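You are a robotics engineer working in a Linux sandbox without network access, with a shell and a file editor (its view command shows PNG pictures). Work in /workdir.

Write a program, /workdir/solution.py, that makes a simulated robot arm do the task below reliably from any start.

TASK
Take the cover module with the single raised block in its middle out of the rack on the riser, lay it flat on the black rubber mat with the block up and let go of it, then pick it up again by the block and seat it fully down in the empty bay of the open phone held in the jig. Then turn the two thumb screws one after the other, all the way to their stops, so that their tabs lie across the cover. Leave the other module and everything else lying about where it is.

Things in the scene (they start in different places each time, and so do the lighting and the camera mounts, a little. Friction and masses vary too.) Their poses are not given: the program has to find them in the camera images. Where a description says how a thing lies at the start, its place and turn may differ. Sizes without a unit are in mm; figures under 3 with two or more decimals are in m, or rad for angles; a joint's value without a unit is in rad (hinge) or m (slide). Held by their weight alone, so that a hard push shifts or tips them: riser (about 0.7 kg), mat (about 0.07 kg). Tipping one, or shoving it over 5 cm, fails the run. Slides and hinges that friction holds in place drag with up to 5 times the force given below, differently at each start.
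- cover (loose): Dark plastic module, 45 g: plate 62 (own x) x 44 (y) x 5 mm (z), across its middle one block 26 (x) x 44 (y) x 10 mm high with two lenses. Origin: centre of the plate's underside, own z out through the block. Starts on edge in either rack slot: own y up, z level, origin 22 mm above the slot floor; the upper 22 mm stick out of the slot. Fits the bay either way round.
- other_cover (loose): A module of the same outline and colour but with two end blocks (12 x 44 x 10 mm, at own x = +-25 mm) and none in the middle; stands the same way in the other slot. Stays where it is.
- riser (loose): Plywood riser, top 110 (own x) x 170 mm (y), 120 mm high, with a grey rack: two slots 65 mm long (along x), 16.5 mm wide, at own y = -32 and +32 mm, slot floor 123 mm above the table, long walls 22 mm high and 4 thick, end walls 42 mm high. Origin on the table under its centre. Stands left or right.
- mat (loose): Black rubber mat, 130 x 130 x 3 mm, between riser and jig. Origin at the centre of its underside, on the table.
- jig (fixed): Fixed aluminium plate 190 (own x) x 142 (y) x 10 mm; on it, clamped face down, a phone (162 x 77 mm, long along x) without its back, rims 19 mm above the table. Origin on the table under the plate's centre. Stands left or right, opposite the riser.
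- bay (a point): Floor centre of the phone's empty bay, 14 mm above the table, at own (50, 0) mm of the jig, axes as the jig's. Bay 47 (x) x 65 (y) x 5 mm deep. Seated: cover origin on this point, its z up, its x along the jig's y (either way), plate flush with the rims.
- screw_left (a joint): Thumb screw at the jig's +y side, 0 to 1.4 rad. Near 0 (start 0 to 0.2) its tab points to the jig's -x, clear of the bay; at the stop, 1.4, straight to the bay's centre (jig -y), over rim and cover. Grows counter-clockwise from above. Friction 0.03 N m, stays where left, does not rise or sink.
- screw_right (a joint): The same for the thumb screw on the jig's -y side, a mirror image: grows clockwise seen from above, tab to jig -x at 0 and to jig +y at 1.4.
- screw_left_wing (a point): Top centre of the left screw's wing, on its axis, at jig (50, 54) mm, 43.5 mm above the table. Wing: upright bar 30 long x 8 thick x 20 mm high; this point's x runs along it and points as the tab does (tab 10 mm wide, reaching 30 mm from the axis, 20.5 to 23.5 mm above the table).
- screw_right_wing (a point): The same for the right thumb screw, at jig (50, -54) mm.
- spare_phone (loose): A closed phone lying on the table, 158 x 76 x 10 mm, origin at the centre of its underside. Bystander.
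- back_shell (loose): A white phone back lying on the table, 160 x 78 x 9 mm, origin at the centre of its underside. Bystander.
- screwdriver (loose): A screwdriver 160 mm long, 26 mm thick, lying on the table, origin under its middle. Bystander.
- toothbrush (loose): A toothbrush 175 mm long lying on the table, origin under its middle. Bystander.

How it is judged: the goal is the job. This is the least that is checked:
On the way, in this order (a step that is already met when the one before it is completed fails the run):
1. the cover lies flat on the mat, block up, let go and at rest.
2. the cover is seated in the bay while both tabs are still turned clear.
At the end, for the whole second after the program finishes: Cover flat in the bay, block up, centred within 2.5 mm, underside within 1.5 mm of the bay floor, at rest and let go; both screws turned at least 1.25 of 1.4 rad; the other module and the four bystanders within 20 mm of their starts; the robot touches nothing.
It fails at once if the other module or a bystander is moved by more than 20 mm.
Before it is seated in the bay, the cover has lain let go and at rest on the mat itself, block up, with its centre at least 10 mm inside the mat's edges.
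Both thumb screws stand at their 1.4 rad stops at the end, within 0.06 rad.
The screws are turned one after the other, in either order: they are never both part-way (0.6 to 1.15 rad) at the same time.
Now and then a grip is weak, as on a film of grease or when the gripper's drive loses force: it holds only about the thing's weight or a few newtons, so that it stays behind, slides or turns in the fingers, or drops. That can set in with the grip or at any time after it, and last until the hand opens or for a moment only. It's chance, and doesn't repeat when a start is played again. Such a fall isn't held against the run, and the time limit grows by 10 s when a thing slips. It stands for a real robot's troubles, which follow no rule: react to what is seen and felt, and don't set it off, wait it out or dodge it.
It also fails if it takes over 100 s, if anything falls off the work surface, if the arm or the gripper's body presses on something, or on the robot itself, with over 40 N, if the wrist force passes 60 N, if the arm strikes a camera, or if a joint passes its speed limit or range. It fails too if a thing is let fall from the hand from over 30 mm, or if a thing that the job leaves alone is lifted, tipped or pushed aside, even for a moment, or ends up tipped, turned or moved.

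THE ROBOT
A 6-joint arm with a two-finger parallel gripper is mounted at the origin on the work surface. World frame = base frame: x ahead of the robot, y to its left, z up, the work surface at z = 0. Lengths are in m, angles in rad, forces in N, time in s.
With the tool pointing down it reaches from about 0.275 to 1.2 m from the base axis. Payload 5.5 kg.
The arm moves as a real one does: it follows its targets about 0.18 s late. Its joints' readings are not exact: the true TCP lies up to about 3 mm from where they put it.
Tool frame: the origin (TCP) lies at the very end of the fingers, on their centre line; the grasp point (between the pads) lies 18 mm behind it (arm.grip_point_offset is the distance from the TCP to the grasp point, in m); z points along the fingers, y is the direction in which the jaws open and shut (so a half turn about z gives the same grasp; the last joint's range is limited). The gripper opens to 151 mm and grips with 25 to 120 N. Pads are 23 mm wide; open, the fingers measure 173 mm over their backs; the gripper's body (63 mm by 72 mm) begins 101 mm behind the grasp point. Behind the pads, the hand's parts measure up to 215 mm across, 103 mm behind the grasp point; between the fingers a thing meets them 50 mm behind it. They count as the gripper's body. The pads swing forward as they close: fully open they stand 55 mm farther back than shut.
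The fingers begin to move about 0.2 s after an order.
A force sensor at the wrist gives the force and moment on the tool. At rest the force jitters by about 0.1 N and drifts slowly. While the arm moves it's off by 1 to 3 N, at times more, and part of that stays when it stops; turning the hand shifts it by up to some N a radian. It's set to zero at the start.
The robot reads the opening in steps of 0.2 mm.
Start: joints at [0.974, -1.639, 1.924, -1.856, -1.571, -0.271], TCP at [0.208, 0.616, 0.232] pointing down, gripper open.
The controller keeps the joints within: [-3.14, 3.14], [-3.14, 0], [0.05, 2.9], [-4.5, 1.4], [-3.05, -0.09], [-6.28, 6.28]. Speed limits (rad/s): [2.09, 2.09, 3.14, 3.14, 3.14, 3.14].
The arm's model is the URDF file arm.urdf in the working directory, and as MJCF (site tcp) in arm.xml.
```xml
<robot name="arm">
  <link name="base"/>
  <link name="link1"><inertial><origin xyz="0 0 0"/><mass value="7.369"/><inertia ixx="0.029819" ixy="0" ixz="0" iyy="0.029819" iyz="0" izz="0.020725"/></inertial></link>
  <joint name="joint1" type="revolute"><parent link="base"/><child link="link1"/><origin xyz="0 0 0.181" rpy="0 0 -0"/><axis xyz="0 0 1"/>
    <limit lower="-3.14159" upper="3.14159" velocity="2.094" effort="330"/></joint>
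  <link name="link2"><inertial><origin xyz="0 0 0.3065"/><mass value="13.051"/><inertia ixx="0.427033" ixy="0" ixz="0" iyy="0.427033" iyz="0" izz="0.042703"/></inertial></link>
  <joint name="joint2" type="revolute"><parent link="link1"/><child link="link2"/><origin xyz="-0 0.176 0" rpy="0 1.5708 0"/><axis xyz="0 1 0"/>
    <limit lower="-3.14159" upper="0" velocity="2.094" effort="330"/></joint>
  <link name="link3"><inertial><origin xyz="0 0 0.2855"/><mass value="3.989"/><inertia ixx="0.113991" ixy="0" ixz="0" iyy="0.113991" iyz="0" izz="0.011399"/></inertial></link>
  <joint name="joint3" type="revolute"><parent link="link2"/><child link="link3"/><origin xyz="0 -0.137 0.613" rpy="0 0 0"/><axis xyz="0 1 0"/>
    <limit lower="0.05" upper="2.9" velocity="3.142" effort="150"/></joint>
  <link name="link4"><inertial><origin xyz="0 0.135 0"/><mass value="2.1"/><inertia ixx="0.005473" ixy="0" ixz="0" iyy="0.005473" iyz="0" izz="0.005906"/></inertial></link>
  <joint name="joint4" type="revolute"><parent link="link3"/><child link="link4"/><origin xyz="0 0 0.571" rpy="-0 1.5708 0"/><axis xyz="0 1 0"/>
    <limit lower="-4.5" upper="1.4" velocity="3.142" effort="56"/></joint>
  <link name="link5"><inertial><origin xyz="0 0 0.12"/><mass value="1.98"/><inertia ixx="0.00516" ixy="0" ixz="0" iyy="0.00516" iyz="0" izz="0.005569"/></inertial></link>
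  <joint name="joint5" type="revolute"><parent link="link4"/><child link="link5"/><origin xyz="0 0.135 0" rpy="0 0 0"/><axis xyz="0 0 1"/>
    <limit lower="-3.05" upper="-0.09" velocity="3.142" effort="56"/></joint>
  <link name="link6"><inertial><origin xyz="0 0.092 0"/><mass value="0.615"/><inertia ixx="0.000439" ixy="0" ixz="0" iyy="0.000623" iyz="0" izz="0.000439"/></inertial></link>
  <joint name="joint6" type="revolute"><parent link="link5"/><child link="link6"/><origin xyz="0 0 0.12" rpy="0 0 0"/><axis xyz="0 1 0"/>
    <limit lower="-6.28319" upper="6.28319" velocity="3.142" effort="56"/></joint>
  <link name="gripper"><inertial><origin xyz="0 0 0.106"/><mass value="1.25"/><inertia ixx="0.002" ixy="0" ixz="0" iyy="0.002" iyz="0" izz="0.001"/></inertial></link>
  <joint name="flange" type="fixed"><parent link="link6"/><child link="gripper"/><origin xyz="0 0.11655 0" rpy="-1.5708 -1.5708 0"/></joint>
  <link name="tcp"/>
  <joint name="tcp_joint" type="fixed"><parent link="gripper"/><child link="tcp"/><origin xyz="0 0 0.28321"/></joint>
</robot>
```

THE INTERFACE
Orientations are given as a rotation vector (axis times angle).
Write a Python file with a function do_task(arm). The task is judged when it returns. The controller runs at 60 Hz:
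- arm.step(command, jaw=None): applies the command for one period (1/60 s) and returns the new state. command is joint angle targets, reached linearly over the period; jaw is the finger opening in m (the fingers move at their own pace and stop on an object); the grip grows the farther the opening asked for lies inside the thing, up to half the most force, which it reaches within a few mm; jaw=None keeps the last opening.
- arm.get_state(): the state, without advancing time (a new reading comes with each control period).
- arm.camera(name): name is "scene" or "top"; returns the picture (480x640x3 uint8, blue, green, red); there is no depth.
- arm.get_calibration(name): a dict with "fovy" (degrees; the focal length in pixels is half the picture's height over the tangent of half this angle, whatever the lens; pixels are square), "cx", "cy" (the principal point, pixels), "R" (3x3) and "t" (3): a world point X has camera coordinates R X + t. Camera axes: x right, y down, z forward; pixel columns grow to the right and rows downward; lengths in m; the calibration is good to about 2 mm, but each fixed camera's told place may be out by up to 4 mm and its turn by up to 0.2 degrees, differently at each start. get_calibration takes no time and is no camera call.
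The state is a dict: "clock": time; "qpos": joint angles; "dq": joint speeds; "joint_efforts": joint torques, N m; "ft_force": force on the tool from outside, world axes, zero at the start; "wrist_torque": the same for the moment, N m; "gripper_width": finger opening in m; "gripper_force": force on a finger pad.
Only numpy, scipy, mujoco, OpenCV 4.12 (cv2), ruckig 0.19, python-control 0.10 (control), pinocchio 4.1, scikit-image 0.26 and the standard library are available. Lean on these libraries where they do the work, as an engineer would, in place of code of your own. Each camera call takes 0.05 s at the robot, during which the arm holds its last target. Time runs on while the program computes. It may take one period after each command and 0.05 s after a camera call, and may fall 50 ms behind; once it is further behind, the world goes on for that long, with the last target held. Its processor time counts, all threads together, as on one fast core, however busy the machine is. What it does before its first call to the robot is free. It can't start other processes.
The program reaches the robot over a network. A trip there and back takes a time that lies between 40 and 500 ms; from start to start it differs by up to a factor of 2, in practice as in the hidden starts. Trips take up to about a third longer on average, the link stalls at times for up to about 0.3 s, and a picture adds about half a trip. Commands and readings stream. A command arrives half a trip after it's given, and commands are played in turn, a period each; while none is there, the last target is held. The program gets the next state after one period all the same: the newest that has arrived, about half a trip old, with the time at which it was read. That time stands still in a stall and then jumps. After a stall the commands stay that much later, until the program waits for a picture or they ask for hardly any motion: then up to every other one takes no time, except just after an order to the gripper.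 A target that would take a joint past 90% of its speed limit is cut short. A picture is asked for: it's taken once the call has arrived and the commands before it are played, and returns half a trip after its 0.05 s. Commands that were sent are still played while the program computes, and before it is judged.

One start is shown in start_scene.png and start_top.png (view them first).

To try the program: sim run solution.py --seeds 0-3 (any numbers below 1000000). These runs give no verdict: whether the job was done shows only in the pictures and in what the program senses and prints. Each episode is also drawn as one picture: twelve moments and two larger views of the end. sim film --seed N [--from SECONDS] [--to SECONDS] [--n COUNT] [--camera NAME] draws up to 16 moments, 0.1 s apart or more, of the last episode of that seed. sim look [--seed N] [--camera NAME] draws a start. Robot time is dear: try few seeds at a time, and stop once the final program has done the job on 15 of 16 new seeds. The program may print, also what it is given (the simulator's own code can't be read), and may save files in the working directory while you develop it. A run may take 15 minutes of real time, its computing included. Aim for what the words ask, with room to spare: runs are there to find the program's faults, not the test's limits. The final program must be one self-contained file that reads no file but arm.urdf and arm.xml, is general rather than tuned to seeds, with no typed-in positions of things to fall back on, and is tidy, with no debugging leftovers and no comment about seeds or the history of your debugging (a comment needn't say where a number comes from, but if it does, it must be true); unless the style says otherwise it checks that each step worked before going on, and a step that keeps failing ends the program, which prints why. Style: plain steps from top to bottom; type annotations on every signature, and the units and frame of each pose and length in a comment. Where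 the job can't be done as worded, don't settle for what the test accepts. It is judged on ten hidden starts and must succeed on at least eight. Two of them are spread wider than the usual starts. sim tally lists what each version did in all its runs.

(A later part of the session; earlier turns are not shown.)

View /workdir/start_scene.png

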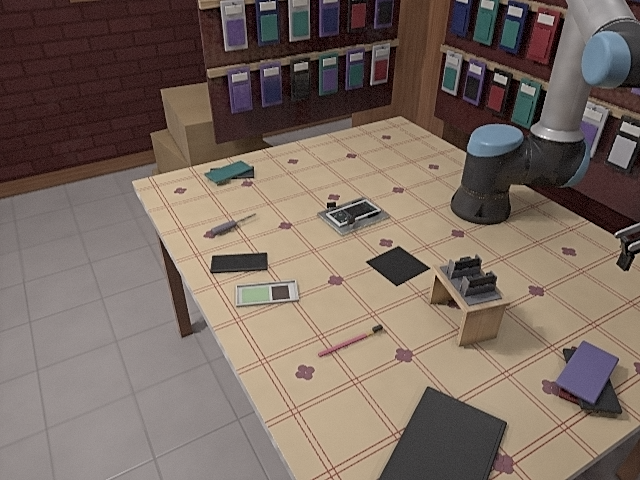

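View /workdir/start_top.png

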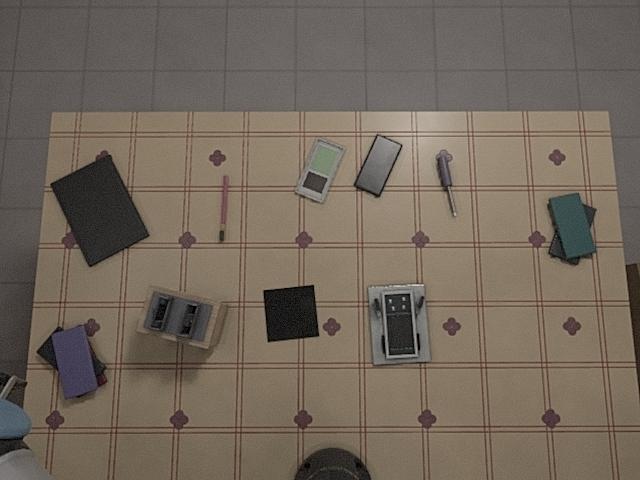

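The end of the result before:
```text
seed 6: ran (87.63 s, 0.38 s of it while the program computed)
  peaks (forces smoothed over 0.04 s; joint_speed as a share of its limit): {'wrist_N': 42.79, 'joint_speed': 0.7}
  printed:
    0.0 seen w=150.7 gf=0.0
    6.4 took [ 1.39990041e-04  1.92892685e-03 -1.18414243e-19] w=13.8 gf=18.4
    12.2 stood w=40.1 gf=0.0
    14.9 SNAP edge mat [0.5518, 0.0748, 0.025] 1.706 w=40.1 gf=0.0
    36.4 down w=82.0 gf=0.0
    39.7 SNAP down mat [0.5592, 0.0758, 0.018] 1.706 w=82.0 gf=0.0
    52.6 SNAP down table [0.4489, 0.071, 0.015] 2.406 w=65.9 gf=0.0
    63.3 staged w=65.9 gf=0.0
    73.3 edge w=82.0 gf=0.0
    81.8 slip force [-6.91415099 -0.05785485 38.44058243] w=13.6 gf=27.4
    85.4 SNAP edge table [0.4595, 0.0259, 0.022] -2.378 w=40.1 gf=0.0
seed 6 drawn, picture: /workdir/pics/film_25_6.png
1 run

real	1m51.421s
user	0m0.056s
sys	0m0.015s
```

```bash
cd /workdir; python dev/plot.py 6 40 84; python dev/pz.py 6 0.5 0.07
```

View /workdir/dev/z.png

View /workdir/dev/z2.png

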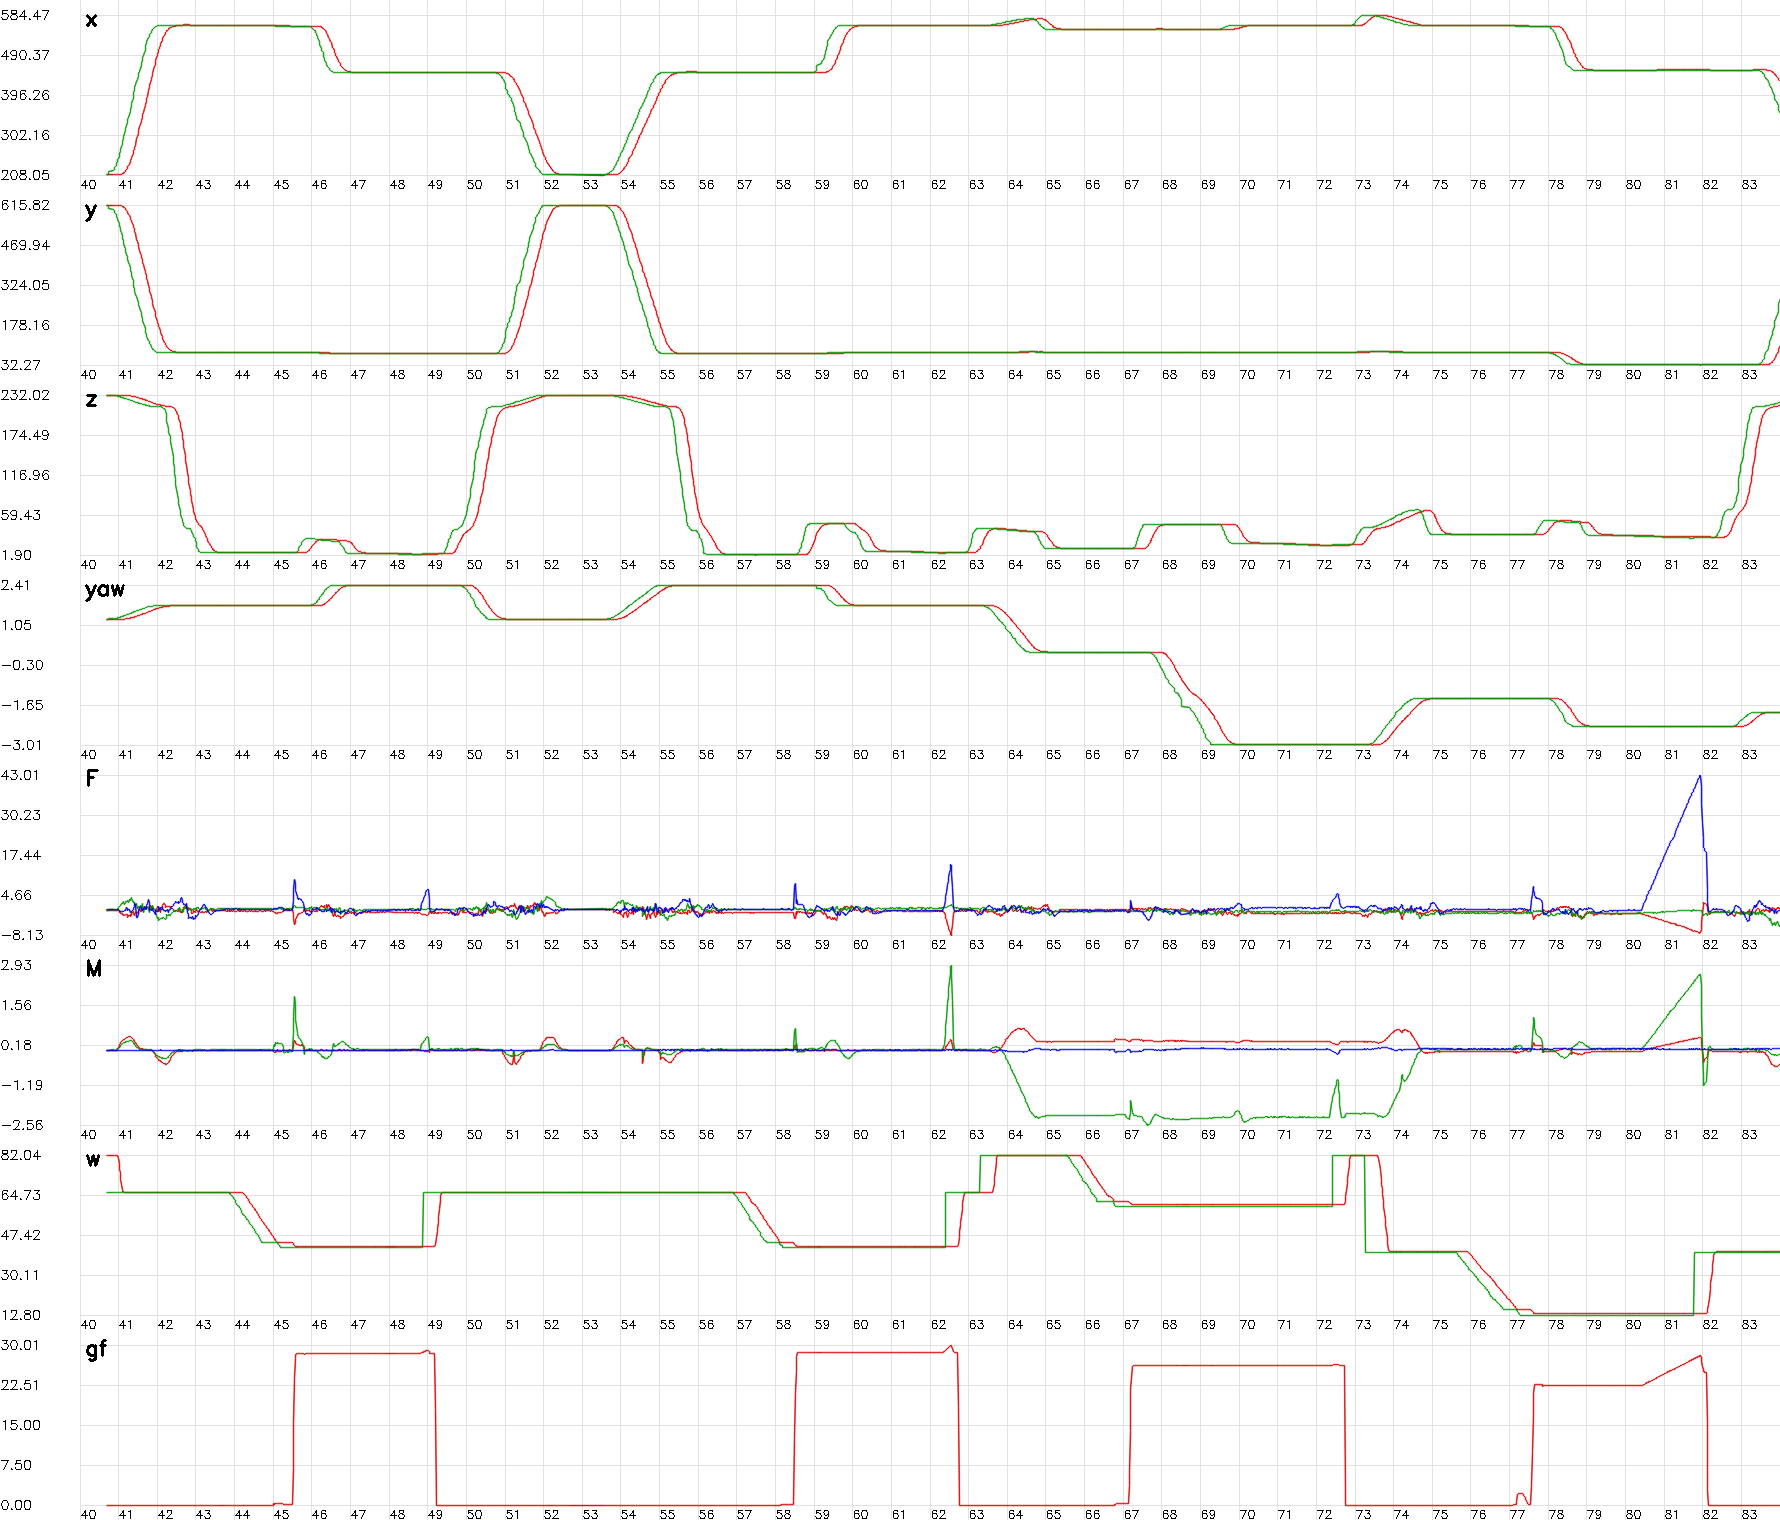

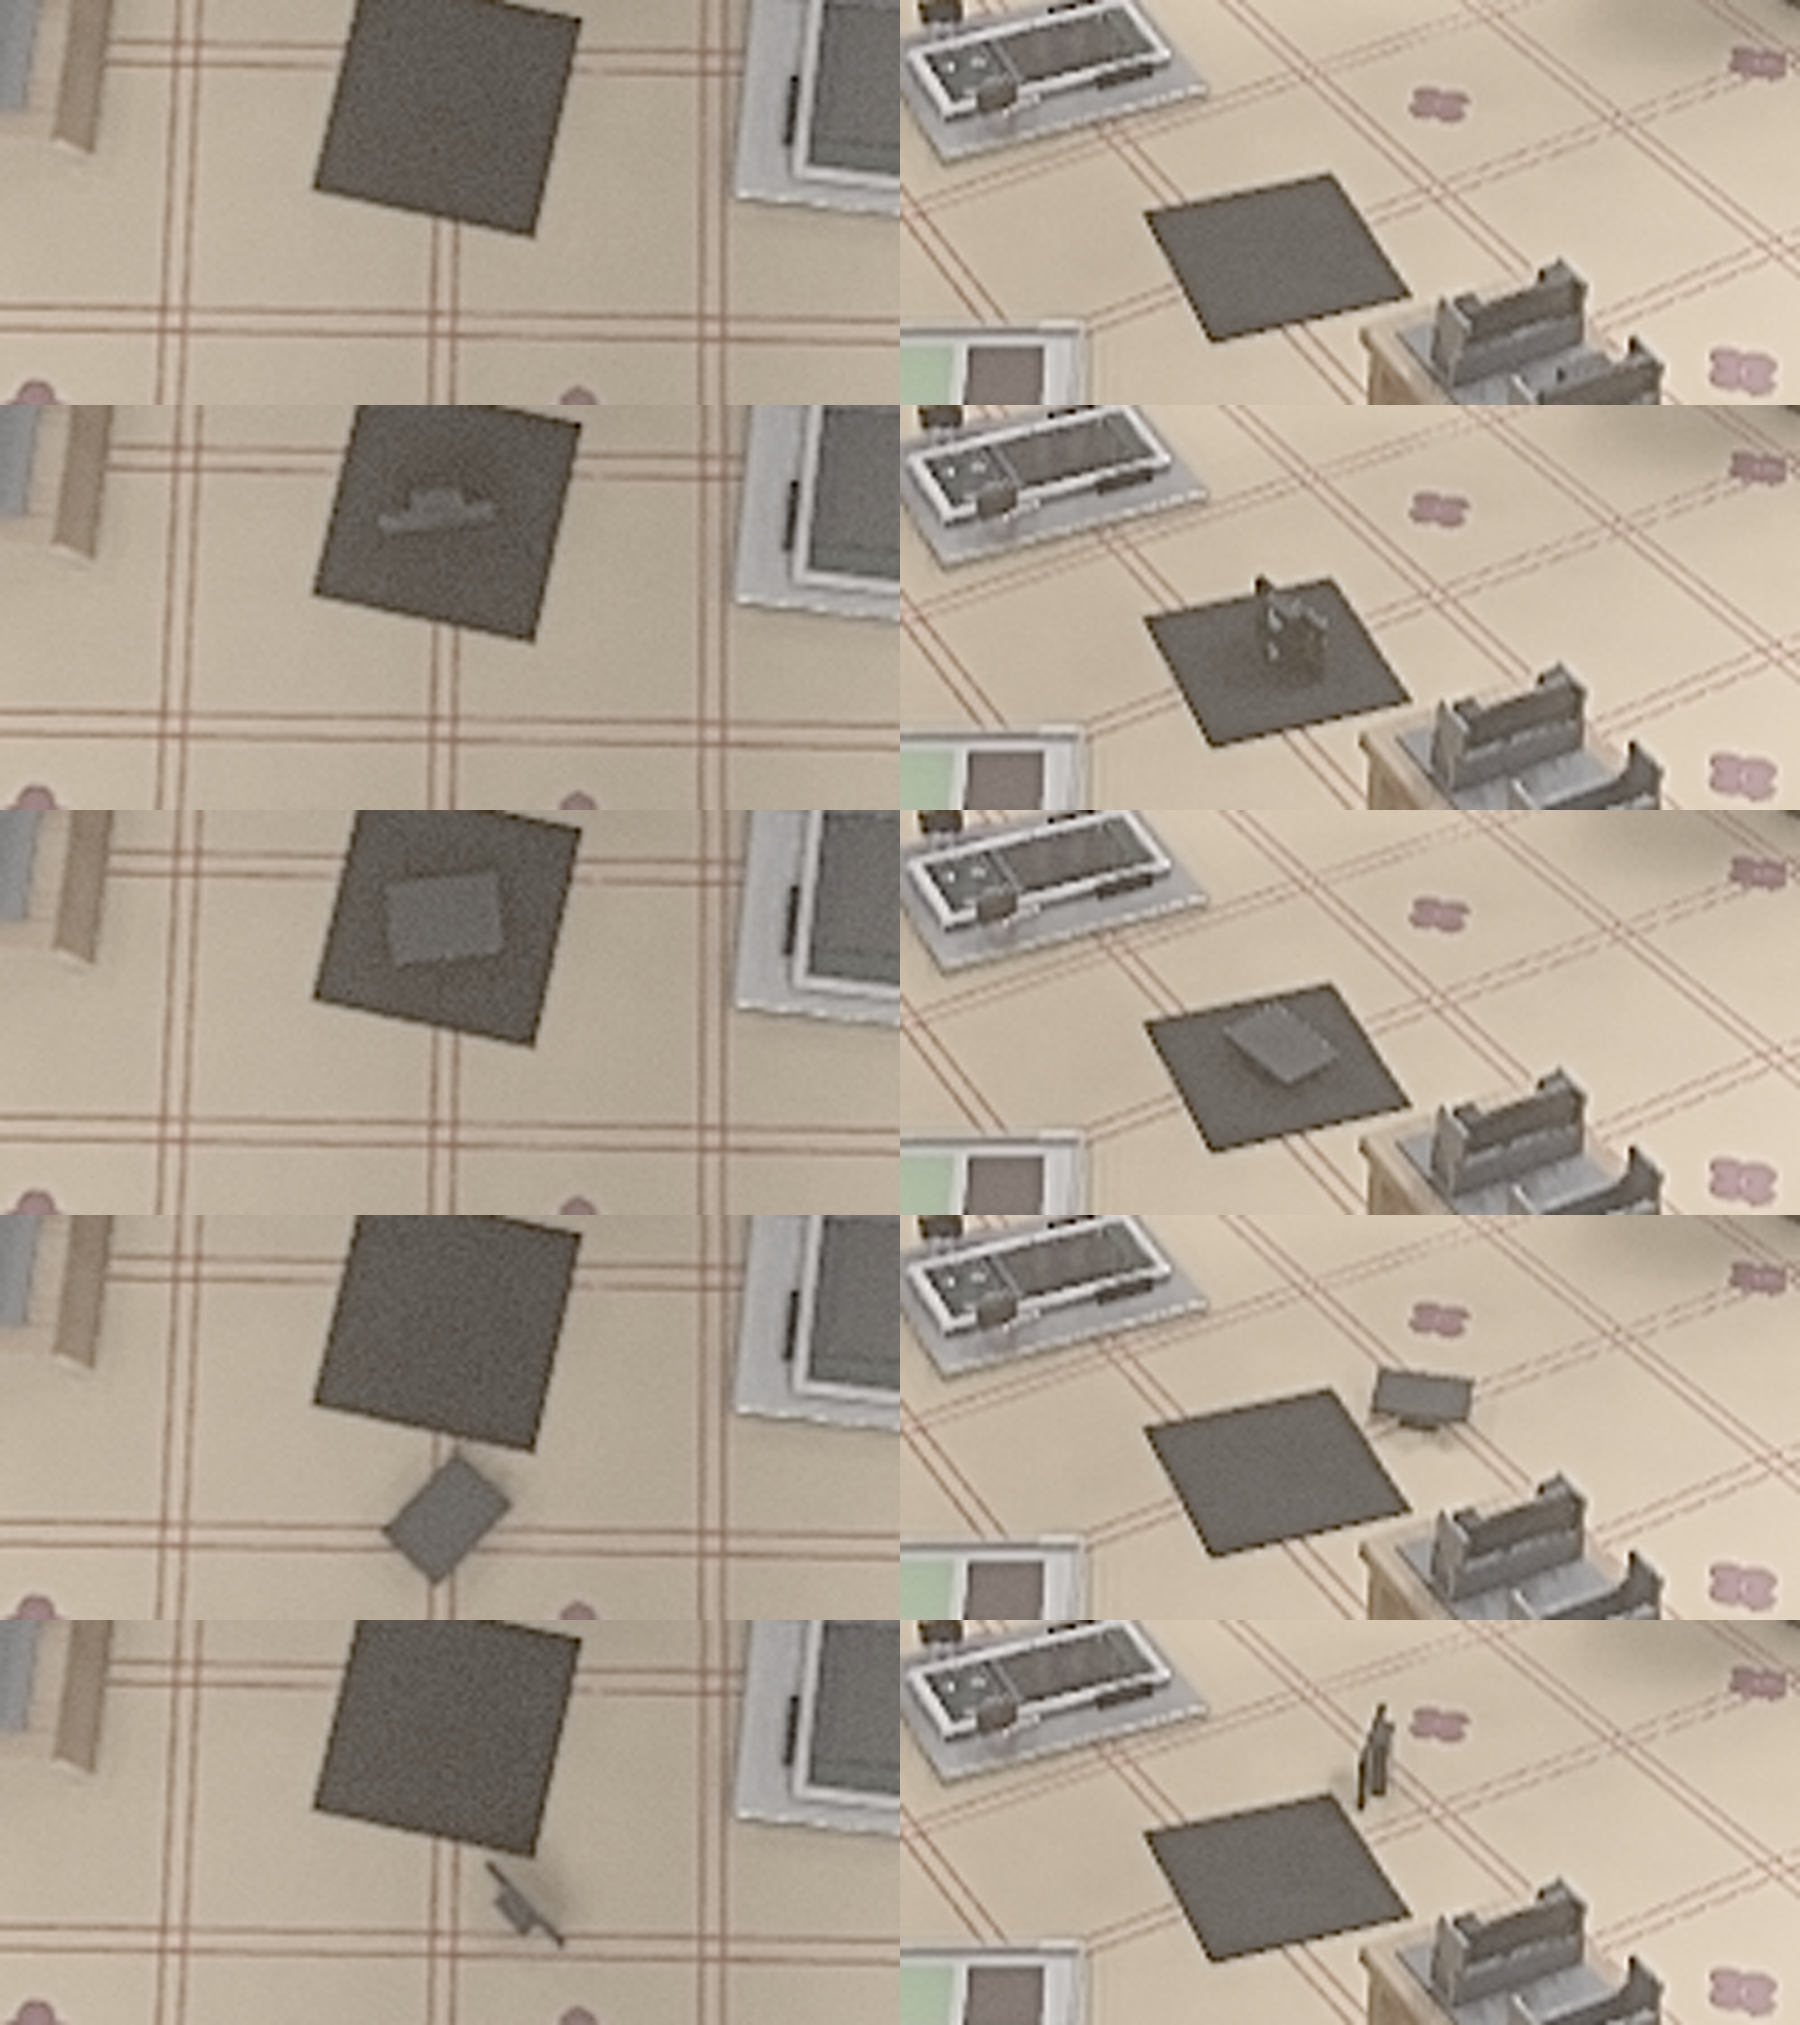

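```bash
cd /workdir; python - <<'E'
s=open('dev/p1_vision.py').read()
s=s.replace('''COVER_SHAPE = [Box("plate", (-31, 31), (-22, 22), (0, 5)), Box("block", (-13, 13), (-22, 22), (5, 15))]
''','''COVER_SHAPE = [
    Box("plastic", (-31, 31), (-22, 22), (0, 5)),
    Box("plastic", (-13, 13), (-22, 22), (5, 15)),
    Box("contact", (17, 27), (-12, 12), (5, 5.1)),
    Box("contact", (-27, -17), (-12, 12), (5, 5.1)),
    Box("lens", (-4.5, 4.5), (5.5, 14.5), (15, 15.1)),
    Box("lens", (-4.5, 4.5), (-14.5, -5.5), (15, 15.1)),
]
''')
s=s.replace('''def riser_shape(slot: int, facing: int) -> list[Box]:
    """Riser with the cover in the slot at own y = 32 mm * slot and all blocks towards own y * facing."""''','''def riser_shape(slot: int, facing: int, with_cover: bool = True) -> list[Box]:
    """Riser whose slot at own y = 32 mm * slot is the cover's, with all blocks pointing along own y * facing."""''')
s=s.replace('''        boxes += [Box("module", (-31, 31), plate, (123, 167))]
        boxes += [Box("module", x, block, (123, 167)) for x in ([(-13, 13)] if side == slot else [(-31, -19), (19, 31)])]
''','''        if with_cover or side != slot:
            blocks = [(-13, 13)] if side == slot else [(-31, -19), (19, 31)]
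            boxes += [Box("module", (-31, 31), plate, (123, 167))] + [Box("module", x, block, (123, 167)) for x in blocks]
''')
s=s.replace('''    origin: Array    # the camera's place in the world, m
''','''    origin: Array    # the camera's place in the world, m
    backdrop: Array  # like picture: what lies behind the thing looked for; zeros if that is not known
''')
s=s.replace('''-rotation.T @ np.asarray(calibration["t"]))''','''-rotation.T @ np.asarray(calibration["t"]), np.zeros_like(picture))''')
s=s.replace('''            seen = detail(view.picture[pixels[..., 1], pixels[..., 0]])[mask]
            basis = detail(cv2.GaussianBlur(shares, (0, 0), 0.4))
''','''            shares = cv2.GaussianBlur(shares, (0, 0), 0.4)
            picture, backdrop = (image[pixels[..., 1], pixels[..., 0]] for image in (view.picture, view.backdrop))
            seen, basis = detail(picture - shares[..., :1] * backdrop)[mask], detail(shares)
''')
s=s.replace('''            down, right = (slope[mask] for slope in np.gradient(drawn, axis=(0, 1)))
''','''            down, right = ((np.gradient(drawn, axis=axis) + detail(np.gradient(shares[..., :1], axis=axis) * backdrop))[mask]
                           for axis in (0, 1))
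''')
s=s.replace('''    depth = np.where(np.isfinite(depth), depth, np.median(depth[np.isfinite(depth)]))[1::3, 1::3]
''','''    depth = np.where(np.isfinite(depth), depth, (inner - view.origin) @ view.rotation[2])[1::3, 1::3]
''').replace("    paints = sorted(","    inner = pose[:3, :3] @ shape[0].corners().mean(0) + pose[:3, 3]\n    paints = sorted(")
open('dev/p1_vision.py','w').write(s)
s=open('dev/p3_scene.py').read()
s=s.replace('''    slot: Array    # the cover's pose in the rack
''','''    layout: tuple[int, int]  # the cover's slot and the way its block points, as in riser_shape
''').replace('''    def reach(self''','''    def racked_cover(self) -> Array:
        """The cover's pose while it stands in its slot."""
        slot, facing = self.layout
        return self.riser @ shift(0, 0.032 * slot, 0.123) @ turn(Z, 0 if facing < 0 else np.pi) @ ON_EDGE

    def reach(self''')
s=s.replace('''    riser, (slot, facing) = fits[0][best][0], layouts[best]
    cover = riser @ shift(0, 0.032 * slot, 0.123) @ turn(Z, 0 if facing < 0 else np.pi) @ ON_EDGE
''','').replace("Scene(views, riser, mat, jig, cover, np.zeros(3))","Scene(views, fits[0][best][0], mat, jig, layouts[best], np.zeros(3))")
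s+='''
def support_height(scene: Scene, points: Array) -> float:
    """Height (m) of the highest surface of table, mat or jig under any of some world points (m)."""
    height = 0.0
    for pose, shape in ((scene.mat, MAT_SHAPE), (scene.jig, JIG_SHAPE)):
        x, y, _ = 1000 * ((points - pose[:3, 3]) @ pose[:3, :3]).T
        for box in shape:
            if box.paint != "wing" and np.any((box.x[0] < x) & (x < box.x[1]) & (box.y[0] < y) & (y < box.y[1])):
                height = max(height, box.z[1] / 1000)
    return height


def changed_spot(scene: Scene, top: View) -> Array:
    """World point (m) where the top picture shows most that is new and not table-coloured, away from the rack."""
    now, before = (cv2.GaussianBlur(image, (0, 0), 0.8) for image in (top.picture, top.backdrop))
    near = np.ones((3, 3), np.uint8)  # edges that have moved by a pixel do not count
    change = np.maximum(np.maximum(now - cv2.dilate(before, near), cv2.erode(before, near) - now).max(2) - 0.02, 0)
    pixels = top.project(np.dstack([PLAN_X, PLAN_Y, np.full_like(PLAN_X, 0.015)])).astype(np.float32)
    warmth = top.plan(0.015)[..., 1]
    window, mask = window_round(top, scene.riser, riser_shape(*scene.layout)[1:])
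    change[window[mask][:, 1], window[mask][:, 0]] = 0
    change = np.minimum(cv2.remap(change, pixels, None, cv2.INTER_LINEAR), 0.1)
    change *= np.where(cv2.blur(warmth, (5, 5)) < 0.75 * np.median(warmth), 1, 0.1)
    row, column = np.unravel_index(np.argmax(cv2.GaussianBlur(change, (0, 0), 0.02 / PLAN_STEP)), change.shape)
    return np.array([PLAN_X[row, column], PLAN_Y[row, column], 0.015])


def locate_cover(scene: Scene, views: list[View]) -> tuple[Array, Array]:
    """The cover's stance, and its pose as the cameras see it, from fresh views."""
    views = [replace(first, picture=view.picture) for first, view in zip(scene.views, views)]
    window = [window_round(view, scene.riser, riser_shape(*scene.layout)[2:], 2) for view in views]
    full, empty = ([fit([view], [part], scene.riser, riser_shape(*scene.layout, with_cover), 4) for view, part in zip(views, window)]
                   for with_cover in (True, False))
    DBG.append(round(full[0][1] + full[1][1] - empty[0][1] - empty[1][1]))
    if full[0][1] + full[1][1] < empty[0][1] + empty[1][1]:
        scene.riser = full[0][0]
        return ON_EDGE, scene.racked_cover()

    views = [replace(view, backdrop=first.picture + np.median(view.picture - first.picture, axis=(0, 1)))
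             for first, view in zip(scene.views, views)]
    spot = changed_spot(scene, views[0])
    base = above(shift(*spot[:2]), support_height(scene, spot[None]))
    windows = [window_round(view, base, [Box("reach", (-40, 40), (-40, 40), (0, 44))], 1) for view in views]
    trials = [(stance, base @ turn(Z, yaw) @ stance, 0.0)
              for stance, span in ((BLOCK_UP, np.pi), (BLOCK_DOWN, np.pi), (ON_EDGE, 2 * np.pi))
              for yaw in np.arange(0, span - 0.1, np.pi / 6)]
    for keep in (24, 6, 3):
        trials = [(stance, *fit(views, windows, pose, COVER_SHAPE, 4)) for stance, pose, _ in trials[:keep]]
        trials.sort(key=lambda trial: trial[2])
    DBG.append([([a is t[0] for a in (BLOCK_UP,BLOCK_DOWN,ON_EDGE)].index(True),round(t[2])) for t in trials]); DBG.append(spot.round(3))
    return trials[0][:2]

DBG=[]
'''
open('dev/p3_scene.py','w').write(s)
E
sed -i 's/import dataclass$/import dataclass, replace/' dev/p0_head.py
cat > dev/t3.py <<'E'
import sys,time; sys.path.insert(0,'dev')
from plot import raw
exec(''.join(open(f'dev/{p}.py').read() for p in('p0_head','p1_vision','p2_robot','p3_scene')))
def groups(s):
    d=raw(s); G=[]
    for t,n,im in d['pics']:
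        if not G or t-G[-1]['t']>1.2: G.append(dict(top=[],scene=[]))
        G[-1]['t']=t; G[-1][n].append(im)
    return [(g['t'],[make_view(g[n],d['cal'][n]) for n in('top','scene')]) for g in G if len(g['top'])>1 and len(g['scene'])>1]
class R:
    def __init__(s,v): s.v=v
    def look(s,n): return s.v
if __name__=='__main__':
  out=[]
  for s in sys.argv[1:]:
    G=groups(s); sc=survey(R(G[0][1]))
    for t,v in G[1:]:
        DBG.clear(); t0=time.process_time(); st,p=locate_cover(sc,v)
        print(s,t,['up','down','edge'][[a is st for a in (BLOCK_UP,BLOCK_DOWN,ON_EDGE)].index(True)],p[:3,3].round(4),round(yaw_of(p),3),DBG,round(time.process_time()-t0,2))
        row=[]
        for a,b in zip(sc.views,v):
            u=a.project(p[:3,3]).astype(int); im=np.dstack([b.picture[u[1]-25:u[1]+25,u[0]-25:u[0]+25,0]]*3); im=cv2.resize(((im-3.4)*130).clip(0,255).astype('u1'),None,fx=6,fy=6,interpolation=cv2.INTER_CUBIC)
            for bx in COVER_SHAPE[:4]:
                q=(a.project(bx.corners()@p[:3,:3].T+p[:3,3])-u+25.5)*6; cv2.polylines(im,[cv2.convexHull(q.astype('i4'))],True,(0,255,255),1)
            row.append(im)
        out.append(np.hstack(row))
  while len(out)%3: out.append(out[0]*0)
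  cv2.imwrite('dev/z.png',np.vstack([np.hstack(out[i:i+3]) for i in range(0,len(out),3)]))
E
cp data/L1.pkl data/La1.pkl; cp data/L6.pkl data/La6.pkl; OMP_NUM_THREADS=1 python dev/t3.py a1 a6
```

View /workdir/dev/z.png

```text
a1 28.8417 up [0.4682 0.0799 0.003 ] 1.728 [266, [(0, 1406), (0, 1415), (0, 1420)], array([0.468, 0.08 , 0.015])] 1.49
a1 71.875 up [0.5519 0.3485 0.014 ] 1.532 [271, [(0, 3022), (0, 3304), (0, 3358)], array([0.552, 0.348, 0.015])] 1.86
a6 15.9083 edge [0.5496 0.0783 0.025 ] 1.713 [285, [(2, 512), (2, 817), (1, 842)], array([0.564, 0.08 , 0.015])] 1.6
a6 40.6667 down [0.5557 0.0765 0.018 ] -1.448 [290, [(1, 327), (1, 328), (0, 521)], array([0.556, 0.076, 0.015])] 1.56
a6 53.5417 down [0.4474 0.0721 0.015 ] -0.726 [279, [(1, 568), (1, 570), (0, 853)], array([0.448, 0.072, 0.015])] 1.46
a6 86.275 edge [0.4593 0.0253 0.022 ] -2.361 [282, [(2, 511), (2, 881), (2, 930)], array([0.46 , 0.028, 0.015])] 1.22
```

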